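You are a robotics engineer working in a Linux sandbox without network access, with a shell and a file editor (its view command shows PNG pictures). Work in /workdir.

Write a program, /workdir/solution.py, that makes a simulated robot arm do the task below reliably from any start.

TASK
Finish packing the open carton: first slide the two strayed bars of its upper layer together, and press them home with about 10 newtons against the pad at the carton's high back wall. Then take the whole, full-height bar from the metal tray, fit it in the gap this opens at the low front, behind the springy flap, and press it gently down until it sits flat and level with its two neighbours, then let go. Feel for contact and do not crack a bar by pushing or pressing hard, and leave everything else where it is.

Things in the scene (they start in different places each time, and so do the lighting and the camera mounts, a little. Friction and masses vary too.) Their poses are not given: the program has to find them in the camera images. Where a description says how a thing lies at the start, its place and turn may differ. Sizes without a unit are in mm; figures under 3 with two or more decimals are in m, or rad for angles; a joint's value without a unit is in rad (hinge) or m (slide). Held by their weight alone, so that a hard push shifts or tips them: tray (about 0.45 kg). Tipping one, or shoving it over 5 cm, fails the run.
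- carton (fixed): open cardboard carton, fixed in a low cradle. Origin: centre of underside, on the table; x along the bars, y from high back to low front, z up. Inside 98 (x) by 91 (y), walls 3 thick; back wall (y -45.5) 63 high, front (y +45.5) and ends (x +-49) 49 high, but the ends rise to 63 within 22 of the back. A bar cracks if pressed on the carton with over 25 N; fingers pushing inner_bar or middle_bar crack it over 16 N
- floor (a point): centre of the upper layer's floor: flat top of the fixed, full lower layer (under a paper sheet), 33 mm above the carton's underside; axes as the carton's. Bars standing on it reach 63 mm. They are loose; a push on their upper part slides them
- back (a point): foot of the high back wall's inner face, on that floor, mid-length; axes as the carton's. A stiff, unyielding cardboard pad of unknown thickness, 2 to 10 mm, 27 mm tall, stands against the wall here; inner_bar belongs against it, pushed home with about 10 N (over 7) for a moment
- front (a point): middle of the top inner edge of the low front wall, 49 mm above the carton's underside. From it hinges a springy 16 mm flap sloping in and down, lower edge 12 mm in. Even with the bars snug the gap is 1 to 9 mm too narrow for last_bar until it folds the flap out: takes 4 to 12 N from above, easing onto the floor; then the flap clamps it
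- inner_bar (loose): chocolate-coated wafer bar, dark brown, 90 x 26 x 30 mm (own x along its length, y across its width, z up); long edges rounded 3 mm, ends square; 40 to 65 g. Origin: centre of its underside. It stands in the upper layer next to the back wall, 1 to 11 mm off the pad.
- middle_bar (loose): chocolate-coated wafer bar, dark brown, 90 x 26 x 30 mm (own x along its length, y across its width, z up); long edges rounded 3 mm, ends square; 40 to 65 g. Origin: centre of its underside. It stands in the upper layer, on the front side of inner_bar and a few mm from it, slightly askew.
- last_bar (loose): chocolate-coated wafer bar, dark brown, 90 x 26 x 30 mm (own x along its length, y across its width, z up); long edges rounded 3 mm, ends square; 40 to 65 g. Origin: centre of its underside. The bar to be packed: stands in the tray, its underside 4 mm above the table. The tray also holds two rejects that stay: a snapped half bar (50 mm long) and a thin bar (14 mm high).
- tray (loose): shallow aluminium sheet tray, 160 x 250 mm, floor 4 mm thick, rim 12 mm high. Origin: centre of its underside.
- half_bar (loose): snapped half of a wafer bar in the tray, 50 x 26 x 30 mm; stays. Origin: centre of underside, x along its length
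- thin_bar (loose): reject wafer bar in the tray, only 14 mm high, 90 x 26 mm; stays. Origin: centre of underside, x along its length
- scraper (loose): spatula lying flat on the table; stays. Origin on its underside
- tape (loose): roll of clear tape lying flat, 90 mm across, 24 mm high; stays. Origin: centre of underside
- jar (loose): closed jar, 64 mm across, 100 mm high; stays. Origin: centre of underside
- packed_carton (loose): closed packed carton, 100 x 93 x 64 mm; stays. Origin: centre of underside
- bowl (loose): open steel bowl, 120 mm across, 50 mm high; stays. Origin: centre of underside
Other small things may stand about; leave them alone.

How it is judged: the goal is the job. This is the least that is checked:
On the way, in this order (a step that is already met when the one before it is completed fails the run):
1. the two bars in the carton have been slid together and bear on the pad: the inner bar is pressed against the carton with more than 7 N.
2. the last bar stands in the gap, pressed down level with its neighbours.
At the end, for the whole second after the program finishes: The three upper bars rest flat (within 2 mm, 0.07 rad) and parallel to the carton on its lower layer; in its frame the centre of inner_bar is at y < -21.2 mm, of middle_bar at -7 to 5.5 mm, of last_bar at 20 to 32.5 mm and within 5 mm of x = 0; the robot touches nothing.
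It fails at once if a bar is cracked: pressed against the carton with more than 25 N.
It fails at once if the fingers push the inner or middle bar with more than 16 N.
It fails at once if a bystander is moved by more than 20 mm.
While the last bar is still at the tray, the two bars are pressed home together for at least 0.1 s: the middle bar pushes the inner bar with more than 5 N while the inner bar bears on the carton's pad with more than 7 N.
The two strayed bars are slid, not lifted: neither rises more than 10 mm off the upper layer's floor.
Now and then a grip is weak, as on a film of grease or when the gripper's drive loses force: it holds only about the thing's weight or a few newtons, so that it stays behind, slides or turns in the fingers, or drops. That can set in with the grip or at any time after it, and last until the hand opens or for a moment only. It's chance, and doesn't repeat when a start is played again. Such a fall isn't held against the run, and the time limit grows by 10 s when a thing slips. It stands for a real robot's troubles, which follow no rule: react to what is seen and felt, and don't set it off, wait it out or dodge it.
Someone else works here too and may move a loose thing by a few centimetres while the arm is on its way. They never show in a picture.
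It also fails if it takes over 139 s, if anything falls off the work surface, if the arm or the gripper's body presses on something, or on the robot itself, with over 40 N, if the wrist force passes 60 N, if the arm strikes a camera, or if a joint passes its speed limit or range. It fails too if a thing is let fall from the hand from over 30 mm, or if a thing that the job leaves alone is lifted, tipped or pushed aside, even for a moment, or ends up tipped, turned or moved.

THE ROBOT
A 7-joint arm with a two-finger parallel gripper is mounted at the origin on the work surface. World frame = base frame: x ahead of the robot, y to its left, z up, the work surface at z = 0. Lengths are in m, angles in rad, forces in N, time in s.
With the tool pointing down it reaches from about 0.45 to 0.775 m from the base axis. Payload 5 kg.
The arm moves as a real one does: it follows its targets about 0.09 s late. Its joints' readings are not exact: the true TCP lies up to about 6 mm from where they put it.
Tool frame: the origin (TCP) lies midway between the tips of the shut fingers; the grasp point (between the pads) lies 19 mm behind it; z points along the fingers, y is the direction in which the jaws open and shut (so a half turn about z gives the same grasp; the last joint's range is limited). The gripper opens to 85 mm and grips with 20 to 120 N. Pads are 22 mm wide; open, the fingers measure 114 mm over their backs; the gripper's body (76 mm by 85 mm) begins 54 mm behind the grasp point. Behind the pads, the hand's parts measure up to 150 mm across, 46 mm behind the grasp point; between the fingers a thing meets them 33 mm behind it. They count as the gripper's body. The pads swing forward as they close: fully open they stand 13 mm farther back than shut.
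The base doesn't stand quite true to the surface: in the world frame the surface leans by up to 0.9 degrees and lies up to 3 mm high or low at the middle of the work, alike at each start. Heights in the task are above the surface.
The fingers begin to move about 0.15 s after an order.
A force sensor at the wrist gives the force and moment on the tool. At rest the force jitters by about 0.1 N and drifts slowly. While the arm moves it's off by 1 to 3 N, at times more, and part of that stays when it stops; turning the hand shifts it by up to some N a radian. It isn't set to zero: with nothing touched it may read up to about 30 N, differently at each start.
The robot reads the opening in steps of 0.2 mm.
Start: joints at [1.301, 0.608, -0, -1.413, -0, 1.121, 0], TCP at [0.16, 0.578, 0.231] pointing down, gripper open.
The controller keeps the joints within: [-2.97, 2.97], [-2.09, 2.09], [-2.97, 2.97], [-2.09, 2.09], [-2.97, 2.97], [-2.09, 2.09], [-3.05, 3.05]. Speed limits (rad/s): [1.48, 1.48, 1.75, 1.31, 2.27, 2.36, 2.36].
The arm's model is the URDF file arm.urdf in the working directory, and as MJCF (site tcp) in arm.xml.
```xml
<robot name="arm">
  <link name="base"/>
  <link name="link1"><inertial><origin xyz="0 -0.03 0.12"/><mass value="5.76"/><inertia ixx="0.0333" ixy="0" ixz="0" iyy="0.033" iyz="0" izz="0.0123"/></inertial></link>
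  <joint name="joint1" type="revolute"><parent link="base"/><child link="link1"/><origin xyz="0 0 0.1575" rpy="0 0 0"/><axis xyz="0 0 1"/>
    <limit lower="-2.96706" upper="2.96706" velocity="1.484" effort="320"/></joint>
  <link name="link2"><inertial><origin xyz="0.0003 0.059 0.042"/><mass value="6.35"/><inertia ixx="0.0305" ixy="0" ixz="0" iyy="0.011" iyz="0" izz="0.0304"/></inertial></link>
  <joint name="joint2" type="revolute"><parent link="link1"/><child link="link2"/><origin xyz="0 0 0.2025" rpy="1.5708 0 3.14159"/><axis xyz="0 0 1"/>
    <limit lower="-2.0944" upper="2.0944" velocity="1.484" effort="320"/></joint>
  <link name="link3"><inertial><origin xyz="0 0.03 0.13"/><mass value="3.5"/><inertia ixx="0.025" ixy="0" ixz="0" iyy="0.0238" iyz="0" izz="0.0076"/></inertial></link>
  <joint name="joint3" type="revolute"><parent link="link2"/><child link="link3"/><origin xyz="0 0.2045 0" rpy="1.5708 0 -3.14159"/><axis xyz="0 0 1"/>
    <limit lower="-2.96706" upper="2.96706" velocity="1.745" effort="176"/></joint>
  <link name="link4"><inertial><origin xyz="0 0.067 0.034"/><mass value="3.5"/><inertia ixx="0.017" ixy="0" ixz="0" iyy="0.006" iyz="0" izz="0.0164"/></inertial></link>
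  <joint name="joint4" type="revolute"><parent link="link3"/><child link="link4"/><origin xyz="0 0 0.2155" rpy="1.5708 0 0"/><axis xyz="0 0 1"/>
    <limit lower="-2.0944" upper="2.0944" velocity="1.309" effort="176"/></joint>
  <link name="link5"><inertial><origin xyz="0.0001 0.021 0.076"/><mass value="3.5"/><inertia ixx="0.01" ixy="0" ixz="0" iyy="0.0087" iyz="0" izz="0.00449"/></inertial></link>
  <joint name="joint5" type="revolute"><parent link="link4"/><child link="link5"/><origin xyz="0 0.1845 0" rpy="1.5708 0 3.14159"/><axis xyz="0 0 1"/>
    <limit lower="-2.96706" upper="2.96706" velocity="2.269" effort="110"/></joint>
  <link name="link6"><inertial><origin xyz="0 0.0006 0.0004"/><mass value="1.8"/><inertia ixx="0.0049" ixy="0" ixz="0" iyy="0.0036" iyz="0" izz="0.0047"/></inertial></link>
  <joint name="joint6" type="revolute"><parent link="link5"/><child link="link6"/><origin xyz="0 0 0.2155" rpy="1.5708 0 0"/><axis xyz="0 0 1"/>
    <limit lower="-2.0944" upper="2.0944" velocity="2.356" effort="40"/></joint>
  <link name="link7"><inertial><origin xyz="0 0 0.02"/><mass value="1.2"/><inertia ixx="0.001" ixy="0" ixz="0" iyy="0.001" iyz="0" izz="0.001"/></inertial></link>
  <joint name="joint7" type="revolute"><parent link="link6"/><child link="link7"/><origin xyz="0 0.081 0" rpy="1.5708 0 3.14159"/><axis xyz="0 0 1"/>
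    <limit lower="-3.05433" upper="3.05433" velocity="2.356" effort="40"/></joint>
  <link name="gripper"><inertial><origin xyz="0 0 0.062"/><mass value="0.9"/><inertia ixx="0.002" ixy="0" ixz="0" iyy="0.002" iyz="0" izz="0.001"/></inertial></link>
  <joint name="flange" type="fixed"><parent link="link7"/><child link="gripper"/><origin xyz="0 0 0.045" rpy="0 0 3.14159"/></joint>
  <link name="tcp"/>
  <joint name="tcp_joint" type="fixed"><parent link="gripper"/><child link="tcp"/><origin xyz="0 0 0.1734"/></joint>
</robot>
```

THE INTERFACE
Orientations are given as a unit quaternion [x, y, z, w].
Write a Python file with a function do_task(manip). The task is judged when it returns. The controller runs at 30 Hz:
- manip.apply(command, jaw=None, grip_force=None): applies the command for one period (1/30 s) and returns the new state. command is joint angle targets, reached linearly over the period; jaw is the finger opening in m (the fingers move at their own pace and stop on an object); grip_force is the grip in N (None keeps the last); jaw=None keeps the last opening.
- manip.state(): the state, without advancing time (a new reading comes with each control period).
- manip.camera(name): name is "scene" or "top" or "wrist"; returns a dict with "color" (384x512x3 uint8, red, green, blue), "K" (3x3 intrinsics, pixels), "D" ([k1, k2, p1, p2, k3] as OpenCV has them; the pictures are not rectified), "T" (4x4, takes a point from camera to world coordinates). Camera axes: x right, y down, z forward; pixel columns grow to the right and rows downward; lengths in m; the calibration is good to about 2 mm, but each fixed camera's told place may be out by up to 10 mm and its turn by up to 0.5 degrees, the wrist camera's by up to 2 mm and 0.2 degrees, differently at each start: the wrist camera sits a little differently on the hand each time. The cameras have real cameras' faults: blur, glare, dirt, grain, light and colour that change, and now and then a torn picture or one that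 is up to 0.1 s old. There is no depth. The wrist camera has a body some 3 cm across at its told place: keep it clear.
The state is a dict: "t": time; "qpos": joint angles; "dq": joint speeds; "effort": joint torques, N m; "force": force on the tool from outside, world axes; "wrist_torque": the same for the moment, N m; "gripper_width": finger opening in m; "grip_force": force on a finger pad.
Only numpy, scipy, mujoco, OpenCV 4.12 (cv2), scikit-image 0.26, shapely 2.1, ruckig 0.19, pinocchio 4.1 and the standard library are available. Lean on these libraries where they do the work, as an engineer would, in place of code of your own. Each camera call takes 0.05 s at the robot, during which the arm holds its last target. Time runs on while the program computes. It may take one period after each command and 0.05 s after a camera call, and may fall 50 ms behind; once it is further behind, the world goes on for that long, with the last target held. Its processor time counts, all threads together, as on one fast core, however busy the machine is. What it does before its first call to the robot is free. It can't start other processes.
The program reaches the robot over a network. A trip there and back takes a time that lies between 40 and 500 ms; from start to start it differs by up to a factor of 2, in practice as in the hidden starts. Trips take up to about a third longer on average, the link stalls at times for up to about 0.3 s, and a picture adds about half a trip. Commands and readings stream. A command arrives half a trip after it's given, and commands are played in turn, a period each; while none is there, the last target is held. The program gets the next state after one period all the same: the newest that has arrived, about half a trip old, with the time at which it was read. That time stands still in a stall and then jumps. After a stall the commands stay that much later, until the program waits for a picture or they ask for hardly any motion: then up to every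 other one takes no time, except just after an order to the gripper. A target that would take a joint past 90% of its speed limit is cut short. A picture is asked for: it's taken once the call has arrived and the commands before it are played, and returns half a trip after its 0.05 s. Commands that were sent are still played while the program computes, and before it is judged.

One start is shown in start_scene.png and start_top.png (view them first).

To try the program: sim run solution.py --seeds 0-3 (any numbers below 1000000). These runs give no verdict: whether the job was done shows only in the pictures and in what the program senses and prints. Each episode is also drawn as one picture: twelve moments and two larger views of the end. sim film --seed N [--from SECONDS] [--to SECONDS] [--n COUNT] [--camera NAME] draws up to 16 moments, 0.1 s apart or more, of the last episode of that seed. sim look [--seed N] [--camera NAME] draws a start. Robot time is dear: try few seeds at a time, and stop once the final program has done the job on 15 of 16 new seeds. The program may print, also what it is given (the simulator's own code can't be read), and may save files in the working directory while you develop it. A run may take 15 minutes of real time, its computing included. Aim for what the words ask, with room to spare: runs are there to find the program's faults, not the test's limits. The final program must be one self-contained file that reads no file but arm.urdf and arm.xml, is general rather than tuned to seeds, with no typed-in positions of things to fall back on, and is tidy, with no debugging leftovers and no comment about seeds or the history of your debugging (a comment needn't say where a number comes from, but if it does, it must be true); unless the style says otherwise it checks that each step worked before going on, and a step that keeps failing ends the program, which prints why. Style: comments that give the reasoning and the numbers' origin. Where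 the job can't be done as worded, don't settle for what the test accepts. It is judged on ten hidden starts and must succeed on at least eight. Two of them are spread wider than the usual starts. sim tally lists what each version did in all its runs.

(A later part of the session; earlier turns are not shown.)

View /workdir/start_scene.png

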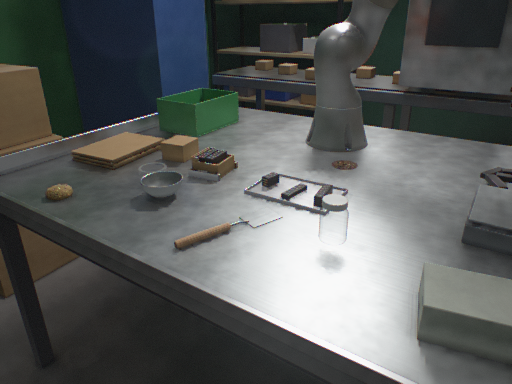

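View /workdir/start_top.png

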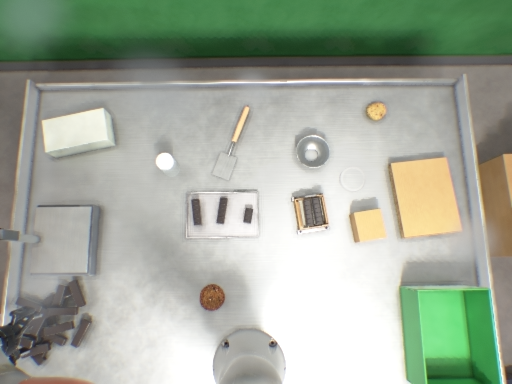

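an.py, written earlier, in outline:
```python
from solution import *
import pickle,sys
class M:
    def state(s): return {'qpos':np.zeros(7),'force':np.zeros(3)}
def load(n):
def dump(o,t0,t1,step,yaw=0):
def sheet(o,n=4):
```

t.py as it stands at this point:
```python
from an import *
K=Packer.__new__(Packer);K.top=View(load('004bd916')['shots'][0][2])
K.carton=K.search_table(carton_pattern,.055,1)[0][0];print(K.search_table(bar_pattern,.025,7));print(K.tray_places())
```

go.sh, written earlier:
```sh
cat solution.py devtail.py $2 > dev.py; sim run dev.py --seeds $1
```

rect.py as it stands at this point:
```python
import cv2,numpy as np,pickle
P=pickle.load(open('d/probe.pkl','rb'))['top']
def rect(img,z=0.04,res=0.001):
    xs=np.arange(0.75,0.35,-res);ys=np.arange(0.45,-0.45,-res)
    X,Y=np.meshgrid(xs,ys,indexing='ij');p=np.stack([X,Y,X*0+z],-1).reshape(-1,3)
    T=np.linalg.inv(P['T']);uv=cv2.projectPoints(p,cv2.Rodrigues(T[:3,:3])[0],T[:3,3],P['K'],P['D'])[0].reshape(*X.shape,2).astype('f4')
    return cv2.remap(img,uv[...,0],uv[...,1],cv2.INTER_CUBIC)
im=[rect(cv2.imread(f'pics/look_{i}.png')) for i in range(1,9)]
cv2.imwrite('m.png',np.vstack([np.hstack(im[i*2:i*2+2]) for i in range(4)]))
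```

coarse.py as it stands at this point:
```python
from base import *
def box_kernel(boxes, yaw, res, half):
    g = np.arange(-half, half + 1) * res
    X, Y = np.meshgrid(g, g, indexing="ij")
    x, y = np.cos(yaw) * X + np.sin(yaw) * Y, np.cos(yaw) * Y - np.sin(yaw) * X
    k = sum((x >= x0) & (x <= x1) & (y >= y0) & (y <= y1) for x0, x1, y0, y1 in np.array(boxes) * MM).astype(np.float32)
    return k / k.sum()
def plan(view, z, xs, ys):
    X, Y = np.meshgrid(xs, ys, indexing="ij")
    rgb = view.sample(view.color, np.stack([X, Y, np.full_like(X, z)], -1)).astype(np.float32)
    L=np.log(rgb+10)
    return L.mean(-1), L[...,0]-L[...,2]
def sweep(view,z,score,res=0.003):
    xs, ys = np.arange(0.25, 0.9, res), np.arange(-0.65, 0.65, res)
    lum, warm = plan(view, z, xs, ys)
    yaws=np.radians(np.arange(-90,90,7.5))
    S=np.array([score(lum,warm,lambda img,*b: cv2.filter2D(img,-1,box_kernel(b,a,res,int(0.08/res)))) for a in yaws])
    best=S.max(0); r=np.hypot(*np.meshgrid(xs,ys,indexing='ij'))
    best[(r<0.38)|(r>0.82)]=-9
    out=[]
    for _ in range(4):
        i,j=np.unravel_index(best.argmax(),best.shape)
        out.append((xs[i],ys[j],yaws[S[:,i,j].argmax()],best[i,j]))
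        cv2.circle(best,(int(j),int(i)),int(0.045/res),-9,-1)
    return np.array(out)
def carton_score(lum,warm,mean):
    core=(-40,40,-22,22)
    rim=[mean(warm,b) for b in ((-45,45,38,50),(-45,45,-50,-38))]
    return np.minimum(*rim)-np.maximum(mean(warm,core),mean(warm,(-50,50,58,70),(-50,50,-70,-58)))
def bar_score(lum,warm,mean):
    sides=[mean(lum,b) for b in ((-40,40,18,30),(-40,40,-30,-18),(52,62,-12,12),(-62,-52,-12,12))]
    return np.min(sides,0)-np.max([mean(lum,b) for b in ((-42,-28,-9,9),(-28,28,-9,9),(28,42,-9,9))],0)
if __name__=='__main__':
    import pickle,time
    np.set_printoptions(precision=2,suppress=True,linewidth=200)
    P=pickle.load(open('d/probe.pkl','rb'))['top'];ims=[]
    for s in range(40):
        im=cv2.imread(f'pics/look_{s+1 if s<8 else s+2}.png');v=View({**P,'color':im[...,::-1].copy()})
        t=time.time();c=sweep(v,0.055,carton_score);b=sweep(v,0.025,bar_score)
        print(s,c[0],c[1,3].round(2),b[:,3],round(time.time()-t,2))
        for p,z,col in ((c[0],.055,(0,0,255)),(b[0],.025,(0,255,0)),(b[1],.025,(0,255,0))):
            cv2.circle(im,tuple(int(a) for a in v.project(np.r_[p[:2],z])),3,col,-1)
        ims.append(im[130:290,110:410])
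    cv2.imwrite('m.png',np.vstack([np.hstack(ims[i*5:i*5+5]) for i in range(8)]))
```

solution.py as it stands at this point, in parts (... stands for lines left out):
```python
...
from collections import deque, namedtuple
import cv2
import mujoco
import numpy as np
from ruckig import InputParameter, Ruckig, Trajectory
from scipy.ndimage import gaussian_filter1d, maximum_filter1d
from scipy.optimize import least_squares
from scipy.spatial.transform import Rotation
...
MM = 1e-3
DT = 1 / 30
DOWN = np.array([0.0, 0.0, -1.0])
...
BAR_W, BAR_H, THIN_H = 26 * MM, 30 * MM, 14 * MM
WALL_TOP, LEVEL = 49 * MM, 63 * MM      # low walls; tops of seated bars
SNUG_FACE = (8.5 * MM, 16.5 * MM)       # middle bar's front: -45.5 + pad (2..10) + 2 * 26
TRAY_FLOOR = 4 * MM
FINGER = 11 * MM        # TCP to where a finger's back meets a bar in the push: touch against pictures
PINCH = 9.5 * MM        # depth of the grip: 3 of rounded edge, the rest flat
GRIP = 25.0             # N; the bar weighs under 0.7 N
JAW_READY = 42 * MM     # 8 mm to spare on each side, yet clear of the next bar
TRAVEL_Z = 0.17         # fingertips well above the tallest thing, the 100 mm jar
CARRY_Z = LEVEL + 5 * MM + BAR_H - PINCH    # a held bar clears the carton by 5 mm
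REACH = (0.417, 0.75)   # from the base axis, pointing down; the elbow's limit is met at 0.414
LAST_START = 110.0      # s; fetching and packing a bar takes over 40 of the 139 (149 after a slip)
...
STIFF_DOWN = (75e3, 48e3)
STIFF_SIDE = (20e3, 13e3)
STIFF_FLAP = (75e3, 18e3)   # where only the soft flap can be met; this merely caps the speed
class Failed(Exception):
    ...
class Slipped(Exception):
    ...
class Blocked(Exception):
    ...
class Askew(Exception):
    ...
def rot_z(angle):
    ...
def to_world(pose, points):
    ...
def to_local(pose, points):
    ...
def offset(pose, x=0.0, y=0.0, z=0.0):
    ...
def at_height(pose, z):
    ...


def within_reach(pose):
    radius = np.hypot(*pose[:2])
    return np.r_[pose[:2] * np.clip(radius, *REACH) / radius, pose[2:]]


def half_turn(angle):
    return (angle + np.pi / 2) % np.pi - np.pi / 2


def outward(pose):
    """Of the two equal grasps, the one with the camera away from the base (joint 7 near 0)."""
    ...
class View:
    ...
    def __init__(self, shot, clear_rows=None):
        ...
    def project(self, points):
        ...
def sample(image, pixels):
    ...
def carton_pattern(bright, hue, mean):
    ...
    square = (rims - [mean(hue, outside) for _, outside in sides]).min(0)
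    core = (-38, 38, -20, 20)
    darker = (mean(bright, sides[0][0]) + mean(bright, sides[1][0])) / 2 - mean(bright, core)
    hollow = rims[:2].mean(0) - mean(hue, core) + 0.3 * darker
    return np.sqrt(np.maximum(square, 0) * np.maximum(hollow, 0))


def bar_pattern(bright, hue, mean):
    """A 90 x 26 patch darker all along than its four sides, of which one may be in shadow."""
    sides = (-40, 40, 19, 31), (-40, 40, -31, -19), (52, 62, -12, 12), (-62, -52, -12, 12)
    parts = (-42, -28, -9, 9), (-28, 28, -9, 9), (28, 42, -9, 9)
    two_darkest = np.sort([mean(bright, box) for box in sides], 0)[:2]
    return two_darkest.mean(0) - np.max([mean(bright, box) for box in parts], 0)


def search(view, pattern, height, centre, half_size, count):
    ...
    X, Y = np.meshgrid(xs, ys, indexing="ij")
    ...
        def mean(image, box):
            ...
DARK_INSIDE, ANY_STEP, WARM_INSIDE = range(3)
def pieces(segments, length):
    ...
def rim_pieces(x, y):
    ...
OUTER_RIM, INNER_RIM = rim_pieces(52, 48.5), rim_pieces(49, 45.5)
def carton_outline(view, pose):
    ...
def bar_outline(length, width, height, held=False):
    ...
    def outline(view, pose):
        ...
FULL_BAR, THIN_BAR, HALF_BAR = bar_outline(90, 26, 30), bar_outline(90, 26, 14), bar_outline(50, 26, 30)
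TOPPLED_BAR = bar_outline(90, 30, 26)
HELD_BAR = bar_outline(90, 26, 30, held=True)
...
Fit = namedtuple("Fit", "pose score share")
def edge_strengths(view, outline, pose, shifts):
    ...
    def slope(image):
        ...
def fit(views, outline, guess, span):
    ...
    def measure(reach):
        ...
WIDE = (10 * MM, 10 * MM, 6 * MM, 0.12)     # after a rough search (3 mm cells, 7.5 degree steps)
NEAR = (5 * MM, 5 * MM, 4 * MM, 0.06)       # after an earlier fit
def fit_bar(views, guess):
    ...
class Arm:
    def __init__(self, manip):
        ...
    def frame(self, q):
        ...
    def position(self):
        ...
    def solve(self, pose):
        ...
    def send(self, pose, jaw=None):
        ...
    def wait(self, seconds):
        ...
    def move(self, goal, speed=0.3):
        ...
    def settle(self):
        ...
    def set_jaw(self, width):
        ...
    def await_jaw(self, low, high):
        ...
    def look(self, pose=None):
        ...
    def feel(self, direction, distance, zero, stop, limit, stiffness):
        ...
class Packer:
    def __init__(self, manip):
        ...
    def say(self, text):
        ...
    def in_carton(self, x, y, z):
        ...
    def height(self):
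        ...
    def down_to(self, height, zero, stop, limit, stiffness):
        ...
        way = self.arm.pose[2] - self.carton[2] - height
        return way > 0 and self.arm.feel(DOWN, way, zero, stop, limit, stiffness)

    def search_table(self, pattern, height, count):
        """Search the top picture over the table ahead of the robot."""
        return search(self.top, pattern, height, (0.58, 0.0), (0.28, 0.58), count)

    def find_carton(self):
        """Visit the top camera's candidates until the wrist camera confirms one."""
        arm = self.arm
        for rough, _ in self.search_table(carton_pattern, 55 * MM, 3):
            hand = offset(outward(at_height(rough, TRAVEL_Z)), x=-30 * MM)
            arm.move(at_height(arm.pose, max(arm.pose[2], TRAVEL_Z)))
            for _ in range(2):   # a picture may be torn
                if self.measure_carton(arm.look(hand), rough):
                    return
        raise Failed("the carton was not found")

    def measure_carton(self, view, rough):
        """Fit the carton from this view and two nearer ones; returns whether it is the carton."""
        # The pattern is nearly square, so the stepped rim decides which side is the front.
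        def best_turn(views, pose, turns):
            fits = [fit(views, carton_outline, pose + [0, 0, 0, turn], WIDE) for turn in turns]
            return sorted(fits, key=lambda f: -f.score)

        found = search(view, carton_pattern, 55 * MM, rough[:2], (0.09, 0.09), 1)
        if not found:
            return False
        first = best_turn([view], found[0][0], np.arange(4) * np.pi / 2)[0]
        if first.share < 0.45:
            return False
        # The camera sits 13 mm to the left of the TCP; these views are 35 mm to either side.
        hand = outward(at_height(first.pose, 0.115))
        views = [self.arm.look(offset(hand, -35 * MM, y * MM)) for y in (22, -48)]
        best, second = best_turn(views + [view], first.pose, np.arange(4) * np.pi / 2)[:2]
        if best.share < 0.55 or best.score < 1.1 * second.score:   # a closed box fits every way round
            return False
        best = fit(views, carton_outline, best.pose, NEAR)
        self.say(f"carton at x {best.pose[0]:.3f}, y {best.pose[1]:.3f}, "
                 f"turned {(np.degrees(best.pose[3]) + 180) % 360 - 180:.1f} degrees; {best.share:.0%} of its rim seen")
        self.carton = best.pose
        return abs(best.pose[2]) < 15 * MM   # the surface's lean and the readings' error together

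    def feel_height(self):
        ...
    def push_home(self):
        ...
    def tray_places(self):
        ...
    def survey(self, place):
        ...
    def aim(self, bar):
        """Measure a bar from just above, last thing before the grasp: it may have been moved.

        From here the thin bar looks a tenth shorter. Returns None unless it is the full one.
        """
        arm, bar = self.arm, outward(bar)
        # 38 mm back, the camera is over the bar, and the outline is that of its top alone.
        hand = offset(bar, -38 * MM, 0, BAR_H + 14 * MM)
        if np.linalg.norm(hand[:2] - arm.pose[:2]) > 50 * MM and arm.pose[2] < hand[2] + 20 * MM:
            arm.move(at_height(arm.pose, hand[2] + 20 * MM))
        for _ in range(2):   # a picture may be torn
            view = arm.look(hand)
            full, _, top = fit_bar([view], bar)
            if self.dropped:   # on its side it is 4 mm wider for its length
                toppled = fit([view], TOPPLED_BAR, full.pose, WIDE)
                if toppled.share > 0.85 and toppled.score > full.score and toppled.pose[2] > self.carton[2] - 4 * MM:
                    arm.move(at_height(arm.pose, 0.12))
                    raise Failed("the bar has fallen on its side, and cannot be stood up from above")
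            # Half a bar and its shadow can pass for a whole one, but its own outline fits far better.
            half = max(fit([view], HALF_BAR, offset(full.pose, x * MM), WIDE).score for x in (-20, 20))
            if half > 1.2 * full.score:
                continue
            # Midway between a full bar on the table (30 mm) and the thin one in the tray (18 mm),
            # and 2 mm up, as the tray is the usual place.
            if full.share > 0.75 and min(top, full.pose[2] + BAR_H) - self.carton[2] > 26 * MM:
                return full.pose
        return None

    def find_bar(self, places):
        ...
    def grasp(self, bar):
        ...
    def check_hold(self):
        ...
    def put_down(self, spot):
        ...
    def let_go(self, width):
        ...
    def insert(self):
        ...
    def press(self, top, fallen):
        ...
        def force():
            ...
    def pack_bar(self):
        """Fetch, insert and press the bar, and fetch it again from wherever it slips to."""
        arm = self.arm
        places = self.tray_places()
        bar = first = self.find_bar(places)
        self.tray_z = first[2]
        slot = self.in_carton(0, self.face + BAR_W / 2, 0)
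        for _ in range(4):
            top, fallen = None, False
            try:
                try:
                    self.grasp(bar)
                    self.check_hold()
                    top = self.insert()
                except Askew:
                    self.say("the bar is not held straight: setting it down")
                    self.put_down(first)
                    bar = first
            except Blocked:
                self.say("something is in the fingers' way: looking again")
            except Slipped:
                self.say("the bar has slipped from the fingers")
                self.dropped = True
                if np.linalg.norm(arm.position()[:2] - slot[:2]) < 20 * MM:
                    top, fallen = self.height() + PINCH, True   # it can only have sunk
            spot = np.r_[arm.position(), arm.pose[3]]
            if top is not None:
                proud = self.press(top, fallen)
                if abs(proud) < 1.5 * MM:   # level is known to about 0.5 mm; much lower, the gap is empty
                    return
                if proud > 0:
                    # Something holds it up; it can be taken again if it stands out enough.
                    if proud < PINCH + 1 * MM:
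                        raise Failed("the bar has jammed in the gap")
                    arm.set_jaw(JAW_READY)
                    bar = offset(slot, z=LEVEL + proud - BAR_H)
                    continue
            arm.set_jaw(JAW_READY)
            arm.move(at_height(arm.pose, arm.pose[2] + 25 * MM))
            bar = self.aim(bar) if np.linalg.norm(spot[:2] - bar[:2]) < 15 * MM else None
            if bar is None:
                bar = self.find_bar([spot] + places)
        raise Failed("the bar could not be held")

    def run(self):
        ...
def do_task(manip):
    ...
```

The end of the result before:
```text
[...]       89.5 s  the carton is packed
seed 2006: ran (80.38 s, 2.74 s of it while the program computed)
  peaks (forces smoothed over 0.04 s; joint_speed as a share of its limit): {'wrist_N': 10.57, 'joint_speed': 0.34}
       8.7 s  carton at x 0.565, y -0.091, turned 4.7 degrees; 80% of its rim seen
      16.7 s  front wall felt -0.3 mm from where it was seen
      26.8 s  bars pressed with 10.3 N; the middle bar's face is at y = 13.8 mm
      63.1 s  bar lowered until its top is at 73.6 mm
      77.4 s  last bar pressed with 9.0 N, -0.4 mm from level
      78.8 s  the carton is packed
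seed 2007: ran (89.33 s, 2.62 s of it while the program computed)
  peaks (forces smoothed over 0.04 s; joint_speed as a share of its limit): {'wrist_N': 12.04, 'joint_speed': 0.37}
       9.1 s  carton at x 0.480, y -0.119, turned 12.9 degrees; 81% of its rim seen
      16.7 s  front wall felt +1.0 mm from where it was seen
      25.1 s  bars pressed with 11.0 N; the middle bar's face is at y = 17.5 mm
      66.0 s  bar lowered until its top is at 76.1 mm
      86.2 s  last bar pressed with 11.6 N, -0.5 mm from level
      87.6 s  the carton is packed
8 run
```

```bash
cd /workdir; sh go.sh 2002; cat > t.py <<'E'
from an import *
import glob,os
n=max(glob.glob('d/r_*'),key=os.path.getmtime)[4:-4];o=load(n);S=o['shots'];print(n)
K=Packer.__new__(Packer);K.top=View(S[0][2]);C=K.search_table(carton_pattern,.055,3);print(C)
for _,t,s in S[1:]:
    v=View(s,235)
    r=search(v,carton_pattern,.055,C[0][0][:2],(.09,.09),1);print(t,r)
    if r: print([(str(g.pose*[1e3,1e3,1e3,57.3]),round(g.score,2),round(g.share,2)) for g in (fit([v],carton_outline,r[0][0]+[0,0,0,k*np.pi/2],WIDE) for k in range(4))])
o['shots']=[0]+S;sheet(o)
E
python t.py
```

View /workdir/m.png

```text
seed 2002: ran (13.25 s, 2.27 s of it while the program computed)
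  peaks (forces smoothed over 0.04 s; joint_speed as a share of its limit): {'wrist_N': 2.47, 'joint_speed': 0.39}
  printed:
    Stopped: the carton was not found.
    d/r_2bb3a8c5.pkl
seed 2002 drawn, picture: /workdir/pics/film_44_2002.png
1 run
2bb3a8c5
[(array([ 0.53,  0.34,  0.  , -0.65]), 0.053537797182798386), (array([ 0.57,  0.33,  0.  , -0.26]), 0.05006464198231697), (array([ 0.53,  0.27,  0.  , -0.79]), 0.04445960372686386)]
4.1 [(array([ 0.54,  0.34,  0.  , -0.39]), 0.0429561622440815)]
[('[537.99 338.37  -7.18  -9.78]', 0.14, 0.32), ('[534.06 339.74 -10.25  74.48]', 0.07, 0.22), ('[538.65 336.63  -3.79 167.84]', 0.15, 0.36), ('[535.38 337.79  -9.4  257.27]', 0.11, 0.3)]
5.1333 [(array([ 0.54,  0.34,  0.  , -0.39]), 0.04354860261082649)]
[('[540.37 336.84   1.91 -11.25]', 0.1, 0.28), ('[534.13 339.44 -10.71  75.02]', 0.08, 0.24), ('[538.46 336.64  -5.35 168.34]', 0.15, 0.35), ('[535.02 339.03  -8.63 255.71]', 0.09, 0.26)]
7.1333 [(array([ 0.54,  0.34,  0.  , -0.52]), 0.036034706979990005)]
[('[534.24 329.43   2.02 -29.61]', 0.05, 0.22), ('[542.26 326.14  -9.59  57.5 ]', 0.05, 0.19), ('[541.34 338.37  -2.37 162.39]', 0.09, 0.28), ('[545.27 338.5    1.56 251.12]', 0.07, 0.21)]
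8.1417 [(array([ 0.54,  0.34,  0.  , -0.52]), 0.03461870551109314)]
[('[533.33 328.51   3.3  -31.41]', 0.05, 0.21), ('[537.88 326.     2.22  60.76]', 0.05, 0.2), ('[542.77 338.13  -0.67 161.94]', 0.07, 0.21), ('[538.17 326.28   7.18 242.96]', 0.05, 0.18)]
10.2 [(array([0.56, 0.28, 0.  , 1.44]), 0.045262277126312256)]
[('[572.05 284.68  -9.5   80.5 ]', 0.1, 0.23), ('[568.9  285.73  -4.11 172.15]', 0.08, 0.22), ('[569.48 286.07   3.05 260.44]', 0.08, 0.23), ('[569.83 292.51  -2.   348.94]', 0.11, 0.31)]
11.1833 [(array([0.56, 0.28, 0.  , 1.44]), 0.04566460847854614)]
[('[573.68 287.64 -16.86  80.69]', 0.1, 0.24), ('[568.19 287.12  -5.81 170.81]', 0.1, 0.24), ('[569.01 290.78  10.35 260.56]', 0.09, 0.2), ('[569.88 292.53  -2.19 348.88]', 0.11, 0.33)]
```

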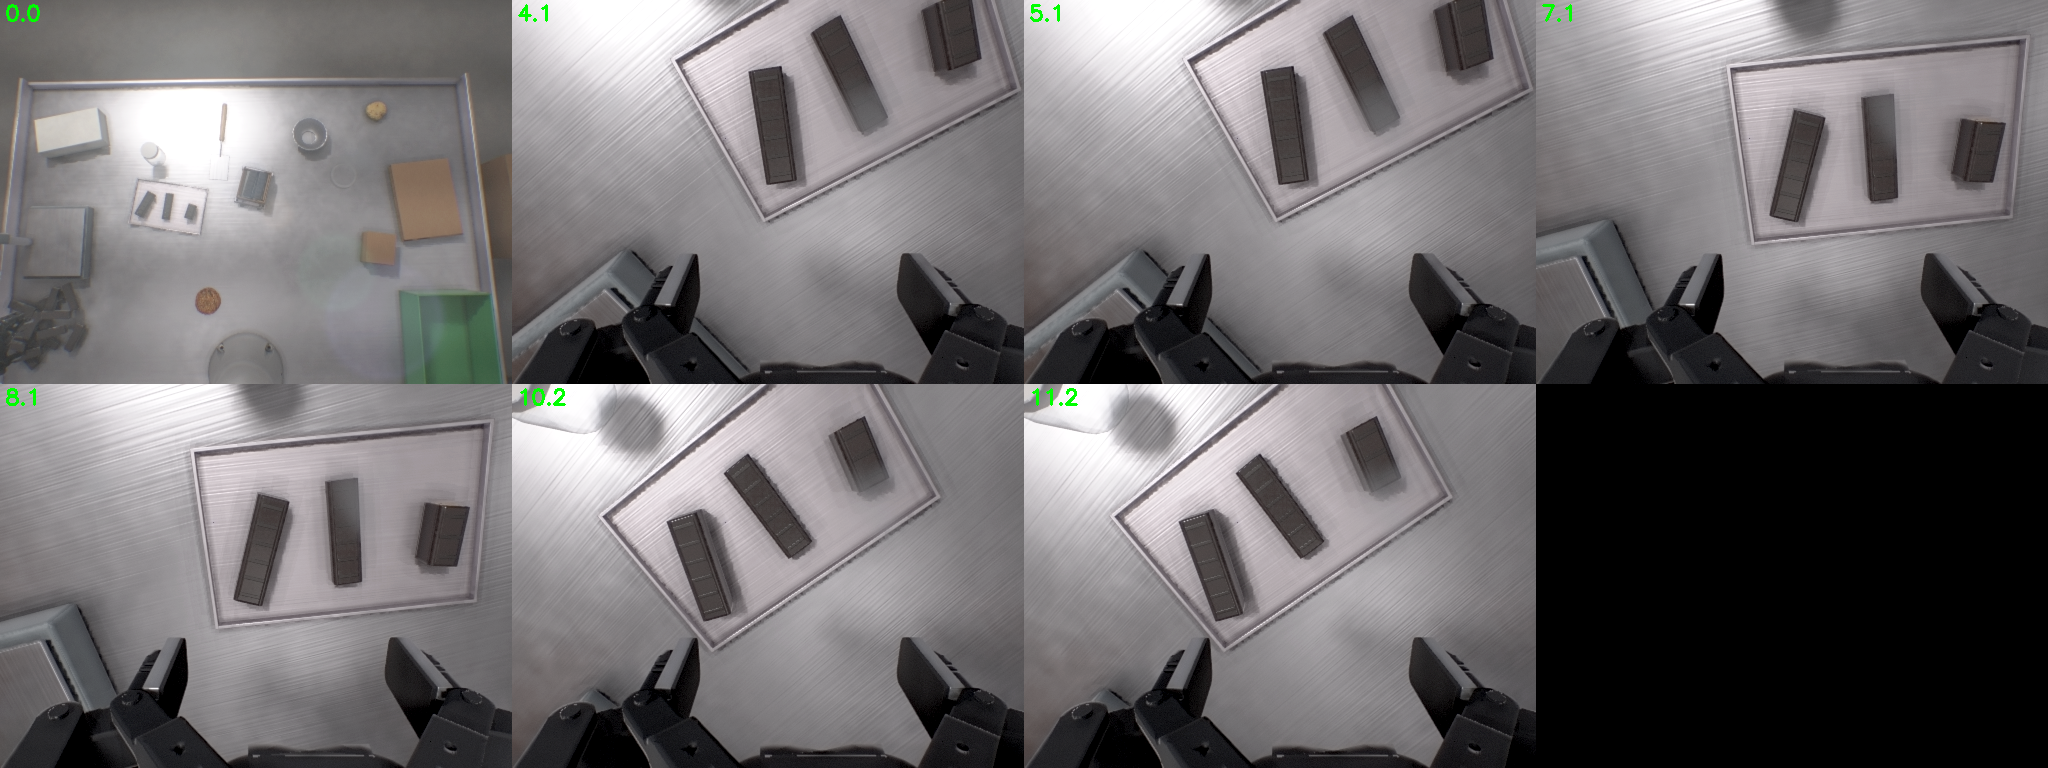

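```bash
cd /workdir; python - <<'E'
s=open('solution.py').read()
def R(a,b):
    global s
    assert s.count(a)==1,(a,s.count(a)); s=s.replace(a,b)
R('''def bar_pattern(''','''def pale_carton_pattern(bright, hue, mean):
    """For when glare drains the colour: a square darker all over than the table around it."""
    sides = (-45, 45, 58, 70), (-45, 45, -70, -58), (62, 74, -42, 42), (-74, -62, -42, 42)
    quarters = [(x, x + 40, y, y + 36) for x in (-40, 0) for y in (-36, 0)]
    two_darkest = np.sort([mean(bright, box) for box in sides], 0)[:2]
    return two_darkest.mean(0) - np.max([mean(bright, box) for box in quarters], 0)


def bar_pattern(''')
a=s.index("    def find_carton");b=s.index("    def measure_carton")
s=s[:a]+'''    def carton_places(self):
        """Where to look for the carton, best first; later searches run only if they are needed."""
        by_colour = self.search_table(carton_pattern, 55 * MM, 3)
        # A clear carton scores about 0.25, and stray matches about 0.06.
        yield from (pose for pose, score in by_colour if score > 0.1)
        yield from (pose for pose, _ in self.search_table(pale_carton_pattern, 55 * MM, 2))
        yield from (pose for pose, _ in by_colour[:1])
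        yield from sweep()

    def find_carton(self):
        """Visit likely places until the wrist camera confirms one."""
        arm = self.arm
        for place in self.carton_places():
            arm.move(at_height(arm.pose, max(arm.pose[2], TRAVEL_Z)))
            hand = offset(outward(at_height(place, TRAVEL_Z)), x=-30 * MM)
            for _ in range(2):   # a picture may be torn
                view = arm.look(hand)
                found = search(view, carton_pattern, 55 * MM, place[:2], (0.16, 0.16), 1)
                # From the wrist a carton scores 0.15 or more, the tray about 0.04.
                if found and found[0][1] > 0.07 and self.measure_carton(view, found[0][0]):
                    return
        raise Failed("the carton was not found")

'''+s[b:]
R('''        found = search(view, carton_pattern, 55 * MM, rough[:2], (0.09, 0.09), 1)
        if not found:
            return False
        first = best_turn([view], found[0][0], np.arange(4) * np.pi / 2)[0]''','''        first = best_turn([view], rough)[0]''')
R('''        def best_turn(views, pose, turns):
            fits = [fit(views, carton_outline, pose + [0, 0, 0, turn], WIDE) for turn in turns]''','''        def best_turn(views, pose):
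            fits = [fit(views, carton_outline, pose + [0, 0, 0, k * np.pi / 2], WIDE) for k in range(4)]''')
R("best_turn(views + [view], first.pose, np.arange(4) * np.pi / 2)[:2]","best_turn(views + [view], first.pose)[:2]")
R('''def half_turn(''','''def sweep():
    """The last resort of a search: places whose wrist pictures tile the reach ahead of the robot."""
    for radius, bearings in ((0.5, (-0.6, -0.2, 0.2, 0.6)), (0.64, (0.6, 0.2, -0.2, -0.6))):
        for bearing in bearings:
            yield np.array([radius * np.cos(bearing), radius * np.sin(bearing), 0.0, bearing])


def half_turn(''')
R("places = self.tray_places()","places = self.tray_places() + list(sweep())")
open('solution.py','w').write(s)
E
cat > t.py <<'E'
from an import *
import glob
P=pickle.load(open('d/probe.pkl','rb'))['top']
K=Packer.__new__(Packer)
K.top=View(load('2bb3a8c5')['shots'][0][2]);print(K.search_table(pale_carton_pattern,.055,3));n=0
for s in range(70):
    im=cv2.imread(f'pics/look_{s+1 if s<8 else s+2}.png');K.top=View({**P,'color':im[...,::-1].copy()})
    c=K.search_table(carton_pattern,.055,1)[0];d=K.search_table(pale_carton_pattern,.055,2)
    ok=[np.linalg.norm(c[0][:2]-x[0][:2])<.03 for x in d];n+=ok[0]
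    if not ok[0] or c[1]<=.1: print(s,round(c[1],2),ok,[(x[0][:2],round(x[1],2)) for x in d])
print(n)
for f in glob.glob('d/r_*'):
    S=load(f[4:-4])['shots'];v=View(S[1][2],235);c=v.eye-.048*v.eye/np.hypot(*v.eye[:2])
    print([(p[:2],round(x,2)) for p,x in search(v,carton_pattern,.055,c[:2],(.16,.16),2)])
E
python t.py; sh go.sh 2002-2003
```

```text
[(array([ 0.59, -0.04,  0.  , -0.13]), 0.29839086532592773), (array([0.54, 0.29, 0.  , 1.31]), 0.18402957916259766), (array([ 0.71, -0.23,  0.  , -1.44]), 0.1592555046081543)]
11 0.16 [np.False_, np.False_] [(array([ 0.54, -0.31]), 0.33), (array([0.46, 0.05]), 0.18)]
22 0.09 [np.True_, np.False_] [(array([ 0.49, -0.32]), 0.32), (array([0.3 , 0.49]), 0.29)]
23 0.08 [np.False_, np.False_] [(array([0.3 , 0.58]), 0.53), (array([ 0.58, -0.23]), 0.4)]
39 0.09 [np.False_, np.True_] [(array([0.51, 0.2 ]), 0.57), (array([ 0.51, -0.07]), 0.46)]
42 0.22 [np.False_, np.True_] [(array([0.3 , 0.58]), 0.44), (array([ 0.43, -0.12]), 0.37)]
49 0.25 [np.False_, np.True_] [(array([0.46, 0.1 ]), 0.68), (array([ 0.49, -0.21]), 0.41)]
59 0.27 [np.False_, np.True_] [(array([0.48, 0.15]), 0.41), (array([ 0.53, -0.12]), 0.25)]
61 0.22 [np.False_, np.True_] [(array([ 0.6, -0.2]), 0.42), (array([ 0.65, -0.21]), 0.3)]
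68 0.15 [np.False_, np.True_] [(array([ 0.42, -0.42]), 0.37), (array([ 0.6 , -0.21]), 0.36)]
62
[(array([ 0.5 , -0.05]), 0.29), (array([ 0.53, -0.07]), 0.06)]
[(array([ 0.51, -0.3 ]), 0.28), (array([ 0.47, -0.39]), 0.1)]
[(array([ 0.54, -0.07]), 0.35), (array([ 0.57, -0.06]), 0.04)]
[(array([ 0.42, -0.11]), 0.15), (array([ 0.46, -0.12]), 0.05)]
[(array([ 0.46, -0.28]), 0.32), (array([ 0.4 , -0.35]), 0.1)]
[(array([ 0.43, -0.11]), 0.38), (array([ 0.46, -0.1 ]), 0.06)]
[(array([ 0.61, -0.24]), 0.36), (array([ 0.65, -0.25]), 0.05)]
[(array([0.55, 0.33]), 0.05), (array([0.53, 0.19]), 0.04)]
[(array([ 0.5 , -0.19]), 0.29), (array([ 0.44, -0.19]), 0.03)]
[(array([ 0.52, -0.32]), 0.3), (array([ 0.44, -0.37]), 0.08)]
[(array([ 0.46, -0.09]), 0.33), (array([ 0.49, -0.07]), 0.04)]
[(array([ 0.63, -0.24]), 0.22), (array([ 0.67, -0.24]), 0.04)]
[(array([ 0.61, -0.12]), 0.26), (array([ 0.59, -0.04]), 0.04)]
[(array([ 0.51, -0.07]), 0.37), (array([ 0.54, -0.08]), 0.05)]
[(array([ 0.47, -0.29]), 0.32), (array([ 0.4 , -0.36]), 0.06)]
[(array([ 0.51, -0.18]), 0.24), (array([ 0.55, -0.19]), 0.04)]
[(array([ 0.48, -0.27]), 0.25), (array([ 0.41, -0.33]), 0.08)]
[(array([ 0.66, -0.16]), 0.32), (array([ 0.63, -0.16]), 0.06)]
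[(array([ 0.54, -0.21]), 0.31), (array([ 0.5 , -0.21]), 0.05)]
seed 2002: ran (78.39 s, 3.47 s of it while the program computed)
  peaks (forces smoothed over 0.04 s; joint_speed as a share of its limit): {'wrist_N': 10.18, 'joint_speed': 0.36}
  printed:
       9.1 s  carton at x 0.608, y -0.031, turned -14.1 degrees; 76% of its rim seen
      15.5 s  front wall felt +0.8 mm from where it was seen
      25.4 s  bars pressed with 10.1 N; the middle bar's face is at y = 13.4 mm
      59.9 s  bar lowered until its top is at 73.6 mm
      75.4 s  last bar pressed with 8.8 N, -0.4 mm from level
      76.8 s  the carton is packed
    d/r_2bb3a8c5.pkl
seed 2003: ran (89.08 s, 2.69 s of it while the program computed)
  peaks (forces smoothed over 0.04 s; joint_speed as a share of its limit): {'wrist_N': 13.81, 'joint_speed': 0.44}
  printed:
       9.0 s  carton at x 0.416, y -0.198, turned 3.9 degrees; 76% of its rim seen
      14.5 s  front wall felt +1.6 mm from where it was seen
      22.4 s  bars pressed with 10.3 N; the middle bar's face is at y = 14.3 mm
      38.9 s  the bar is not held straight: setting it down
      75.0 s  bar lowered until its top is at 73.6 mm
      86.3 s  last bar pressed with 13.4 N, -0.5 mm from level
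      87.5 s  the carton is packed
    d/r_fde014dd.pkl
seed 2002 drawn, picture: /workdir/pics/film_46_2002.png
seed 2003 drawn, picture: /workdir/pics/film_46_2003.png
2 run
```

```bash
cd /workdir; cat > t.py <<'E'
from an import *
def tcp(o,t):
    i=np.searchsorted(o['t'],t)-1;p,R=A.frame(o['log'][i,1:8]);return np.r_[p,np.arctan2(R[1,0],R[0,0])],o['w'][i]
o=load('fde014dd');S=o['shots'];ims=[];sc=[1e3,1e3,1e3,57.3]
G=tcp(o,S[7][1])[0];G[2]=.004
for n,t,s in S[6:]:
    P,w=tcp(o,t);v=View(s,235)
    if w<27: P=offset(P,z=PINCH-BAR_H);g=fit([v],HELD_BAR,P,NEAR);print(t,'hand',to_local(P,g.pose[:3])*1e3,round(g.share,2));ol=HELD_BAR
    else:
        print(t,P*sc);ol=FULL_BAR
        for dz in (-.004,0,.004):
            g=fit_bar([v],G+[0,0,dz,0])[0];print('  ',g.pose*sc,round(g.score,2),round(g.share,2))
    im=cv2.resize(((v.color[...,::-1]/255.)**.7*255).astype('u1'),None,fx=3,fy=3,interpolation=cv2.INTER_CUBIC)
    for a in v.project(to_world(g.pose,ol(v,g.pose)[0].mean(1))): cv2.circle(im,tuple(np.rint(a*3+1).astype(int)),2,(0,255,0),-1)
    ims.append(im[120:1120,700:1040])
cv2.imwrite('m.png',np.hstack(ims))
E
python t.py
```

View /workdir/m.png

```text
30.225 [390.12 300.03  46.09   2.83]
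   [427.17 294.79  -2.49   2.5 ] 0.51 0.98
   [427.16 294.79  -2.49   2.51] 0.51 0.98
   [426.81 295.46   6.76   2.44] 0.44 0.7
38.2 hand [ 3.72 -0.47 -0.05] 0.84
38.9167 hand [ 3.7  -0.53 -0.15] 0.87
47.4417 [383.67 292.93  41.97   2.52]
   [426.9  294.67   6.78   2.96] 0.59 1.0
   [426.9  294.67   6.78   2.96] 0.59 1.0
   [426.9  294.67   6.78   2.96] 0.59 1.0
55.35 hand [ 0.46 -0.54 -0.05] 0.76
61.55 hand [ 0.53 -0.5   0.13] 0.76
```

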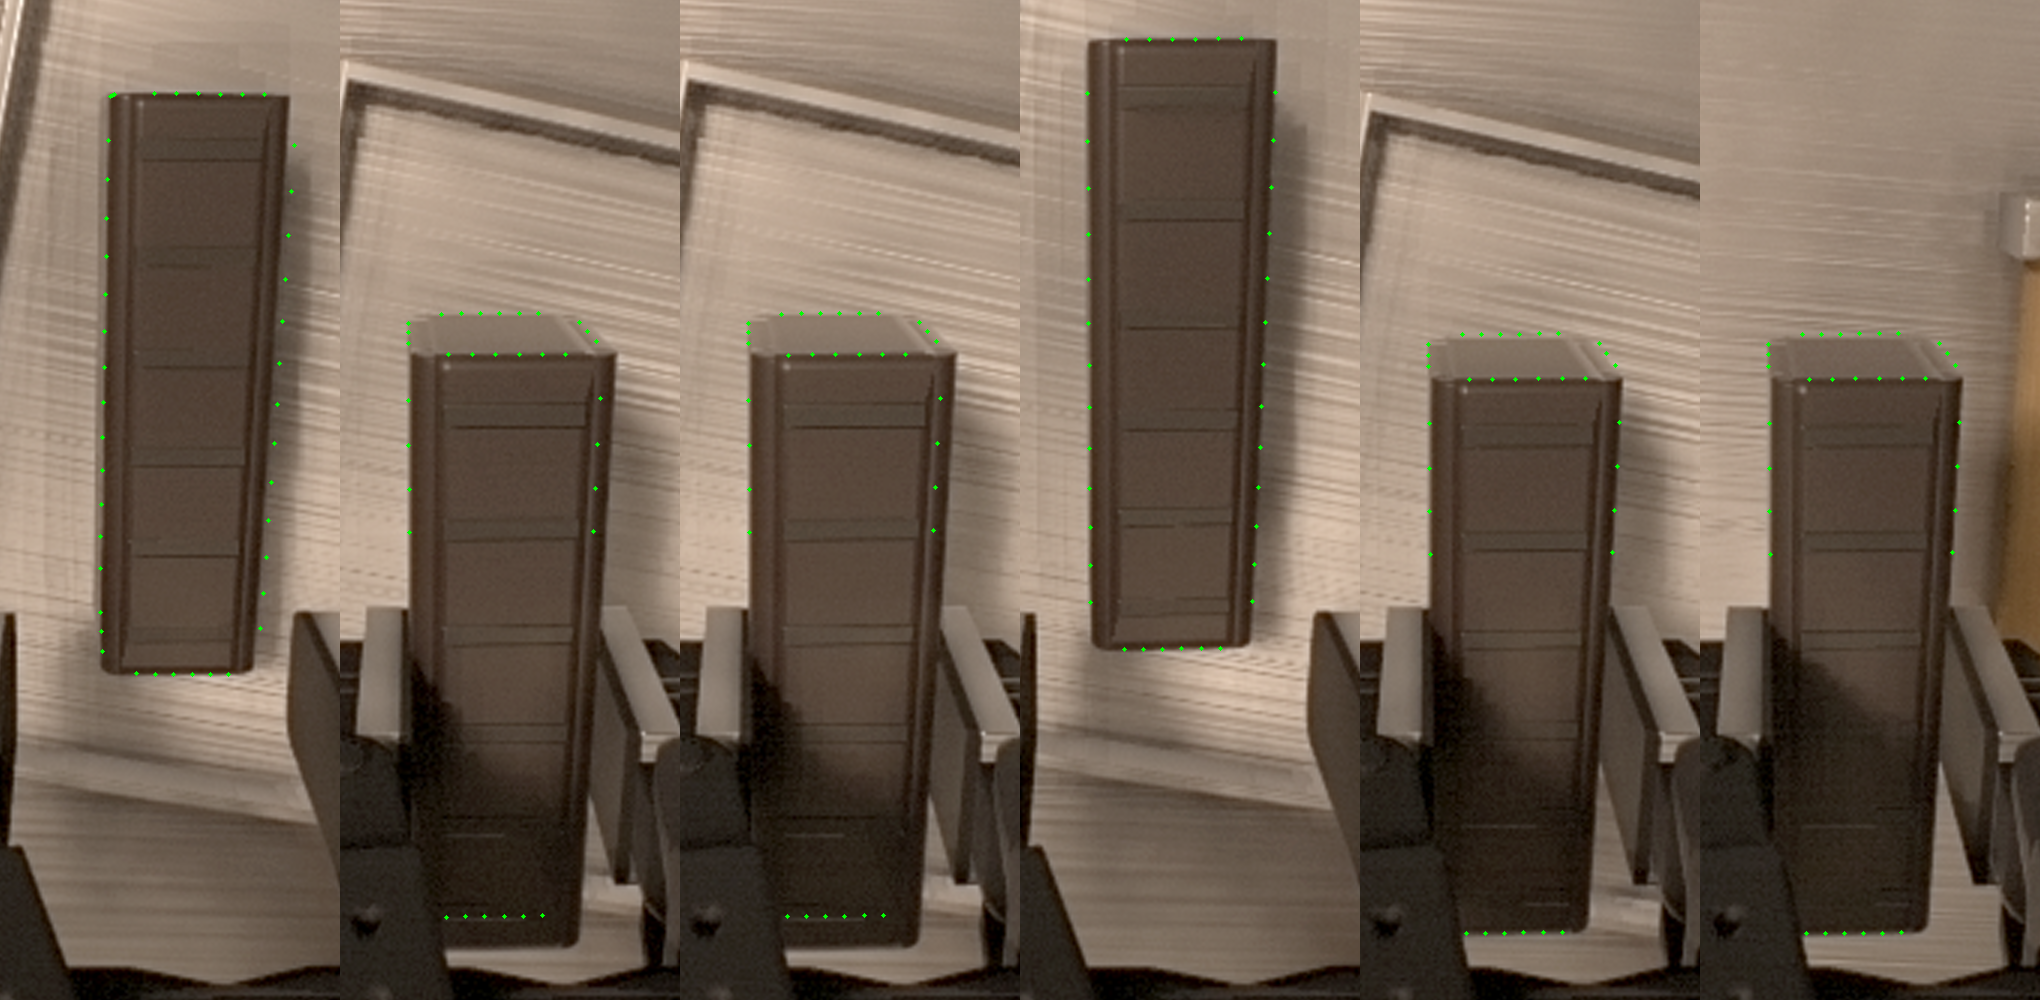

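```bash
cd /workdir; cat > t.py <<'E'
from an import *
o=load('fde014dd');v=View(o['shots'][6][2],235);ims=[];sc=np.array([1e3,1e3,1e3,57.3])
for p in ([427.17,294.79,-2.49,2.5],[426.9,294.67,6.78,2.7]):
    p=np.array(p)/sc;g=fit([v],FULL_BAR,p,(.002,.002,.002,.02));print(g.pose*sc,g[1:],to_local(p,v.eye)*1e3)
    im=cv2.resize(((v.color[...,::-1]/255.)**.7*255).astype('u1'),None,fx=4,fy=4,interpolation=cv2.INTER_CUBIC)
    E=FULL_BAR(v,p)[0];print(len(E))
    for a,b in v.project(to_world(p,E)): cv2.line(im,tuple(np.rint(a*4+1.5).astype(int)),tuple(np.rint(b*4+1.5).astype(int)),(0,255,0))
    ims.append(im[220:1120,960:1420])
cv2.imwrite('m.png',np.hstack(ims))
E
python t.py
```

View /workdir/m.png

```text
[427.16 294.79  -2.48   2.5 ] (0.5127096176147461, 0.9772727272727273) [ 40.87  20.27 191.27]
44
[426.81 295.46   6.76   2.44] (0.43537437915802, 0.7045454545454546) [ 41.22  20.23 182.  ]
44
```

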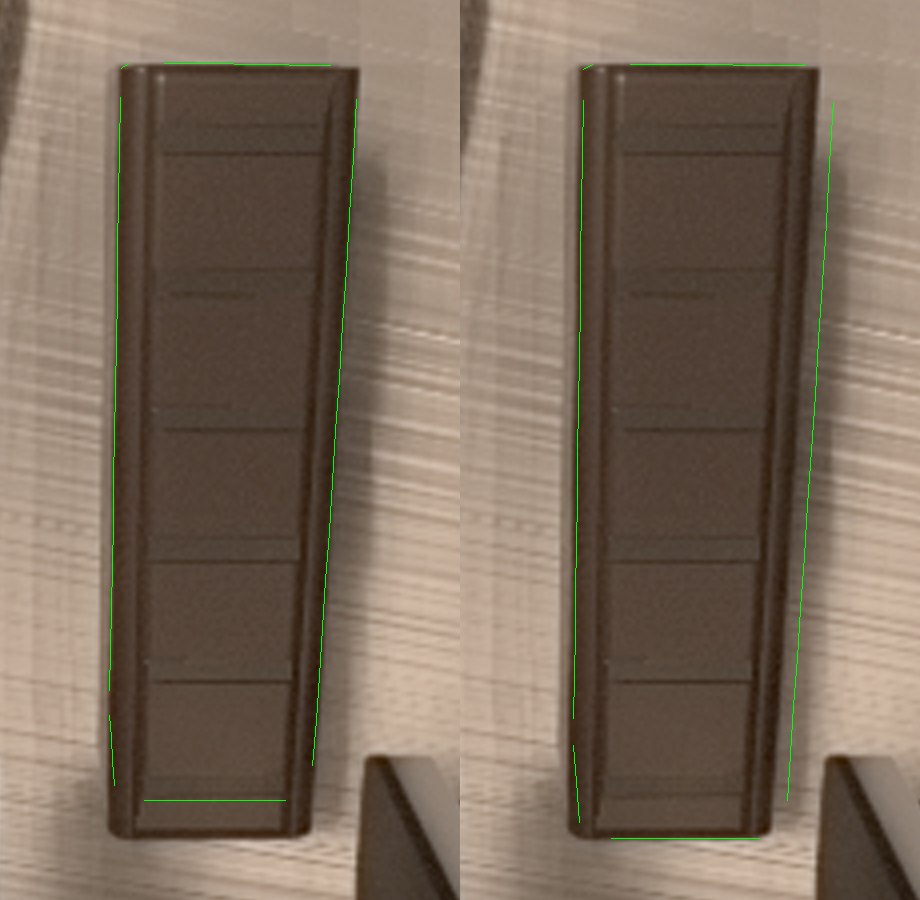

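```bash
cd /workdir; python - <<'E'
s=open('solution.py').read()
def R(a,b):
    global s
    assert s.count(a)==1,(a,s.count(a)); s=s.replace(a,b)
R('''        # 38 mm back, the camera is over the bar, and the outline is that of its top alone.
        hand = offset(bar, -38 * MM, 0, BAR_H + 14 * MM)
''','''        # 38 mm back and 8 to the right, the camera is over the bar and sees its top alone. A side
        # face in view would mirror the tray, look pale and make the outline seem smaller.
        above = (-38 * MM, -8 * MM, BAR_H + 14 * MM)
        hand = offset(bar, *above)
''')
R('''            view = arm.look(hand)
            full, _, top = fit_bar([view], bar)
''','''            view = arm.look(offset(bar, *above))
            full, _, top = fit_bar([view], bar)
            if full.share > 0.6 and abs(to_local(full.pose, view.eye)[1]) > 11 * MM:
                bar = at_height(full.pose, bar[2])
                view = arm.look(offset(bar, *above))
                full, _, top = fit_bar([view], bar)
''')
R("(0.58, 0.0), (0.28, 0.58), count)","(0.58, 0.0), (0.28, 0.49), count)")
R("found[0][1] > 0.07","found[0][1] > 0.08")
open('solution.py','w').write(s)
E
md5sum solution.py; awk 'length>120' solution.py; sim run solution.py --seeds 2003 | grep -v "drawn\|printed"; sim run solution.py --seeds 3000-3005 | grep -v "drawn\|printed"
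```

```text
e007992803eecfc91a3bd88f31e9c784  solution.py
seed 2003: ran (71.8 s, 2.63 s of it while the program computed)
  peaks (forces smoothed over 0.04 s; joint_speed as a share of its limit): {'wrist_N': 13.57, 'joint_speed': 0.44}
       9.0 s  carton at x 0.416, y -0.198, turned 3.9 degrees; 80% of its rim seen
      14.4 s  front wall felt +1.7 mm from where it was seen
      22.3 s  bars pressed with 10.5 N; the middle bar's face is at y = 14.3 mm
      57.6 s  bar lowered until its top is at 73.6 mm
      68.9 s  last bar pressed with 13.0 N, -0.5 mm from level
      70.2 s  the carton is packed
1 run
seed 3000: ran (78.58 s, 2.66 s of it while the program computed)
  peaks (forces smoothed over 0.04 s; joint_speed as a share of its limit): {'wrist_N': 10.49, 'joint_speed': 0.37}
       9.1 s  carton at x 0.579, y -0.207, turned -0.6 degrees; 90% of its rim seen
      15.5 s  front wall felt +1.5 mm from where it was seen
      24.2 s  bars pressed with 10.4 N; the middle bar's face is at y = 16.9 mm
      61.2 s  bar lowered until its top is at 73.6 mm
      75.6 s  last bar pressed with 8.8 N, -0.4 mm from level
      76.9 s  the carton is packed
seed 3001: ran (73.11 s, 2.79 s of it while the program computed)
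  peaks (forces smoothed over 0.04 s; joint_speed as a share of its limit): {'wrist_N': 10.92, 'joint_speed': 0.39}
       8.7 s  carton at x 0.488, y -0.115, turned -6.9 degrees; 73% of its rim seen
      16.8 s  front wall felt -1.3 mm from where it was seen
      24.9 s  bars pressed with 10.7 N; the middle bar's face is at y = 14.8 mm
      58.5 s  bar lowered until its top is at 73.6 mm
      70.3 s  last bar pressed with 10.5 N, -0.4 mm from level
      71.5 s  the carton is packed
seed 3002: ran (75.71 s, 2.91 s of it while the program computed)
  peaks (forces smoothed over 0.04 s; joint_speed as a share of its limit): {'wrist_N': 11.32, 'joint_speed': 0.56}
       9.6 s  carton at x 0.441, y -0.283, turned -3.7 degrees; 79% of its rim seen
      16.9 s  front wall felt -0.1 mm from where it was seen
      24.2 s  bars pressed with 10.8 N; the middle bar's face is at y = 18.2 mm
      59.2 s  bar lowered until its top is at 75.3 mm
      72.8 s  last bar pressed with 10.8 N, -0.4 mm from level
      74.1 s  the carton is packed
seed 3003: ran (80.58 s, 2.93 s of it while the program computed)
  peaks (forces smoothed over 0.04 s; joint_speed as a share of its limit): {'wrist_N': 12.44, 'joint_speed': 0.51}
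       9.2 s  carton at x 0.447, y -0.176, turned 3.5 degrees; 85% of its rim seen
      17.0 s  front wall felt +0.1 mm from where it was seen
      24.2 s  bars pressed with 10.2 N; the middle bar's face is at y = 17.7 mm
      60.0 s  bar lowered until its top is at 76.0 mm
      77.6 s  last bar pressed with 12.1 N, -0.4 mm from level
      79.0 s  the carton is packed
seed 3004: ran (77.36 s, 2.83 s of it while the program computed)
  peaks (forces smoothed over 0.04 s; joint_speed as a share of its limit): {'wrist_N': 11.64, 'joint_speed': 0.37}
       9.3 s  carton at x 0.460, y -0.280, turned 13.7 degrees; 92% of its rim seen
      16.0 s  front wall felt +0.2 mm from where it was seen
      23.1 s  bars pressed with 10.4 N; the middle bar's face is at y = 18.3 mm
      56.3 s  bar lowered until its top is at 76.2 mm
      74.5 s  last bar pressed with 11.3 N, -0.4 mm from level
      75.8 s  the carton is packed
seed 3005: ran (86.66 s, 2.67 s of it while the program computed)
  peaks (forces smoothed over 0.04 s; joint_speed as a share of its limit): {'wrist_N': 12.04, 'joint_speed': 0.38}
       9.6 s  carton at x 0.479, y -0.196, turned 3.6 degrees; 92% of its rim seen
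      19.1 s  front wall felt -0.7 mm from where it was seen
      27.6 s  bars pressed with 10.6 N; the middle bar's face is at y = 17.1 mm
      67.9 s  bar lowered until its top is at 73.6 mm
      83.6 s  last bar pressed with 11.4 N, -0.4 mm from level
      85.0 s  the carton is packed
6 run
```

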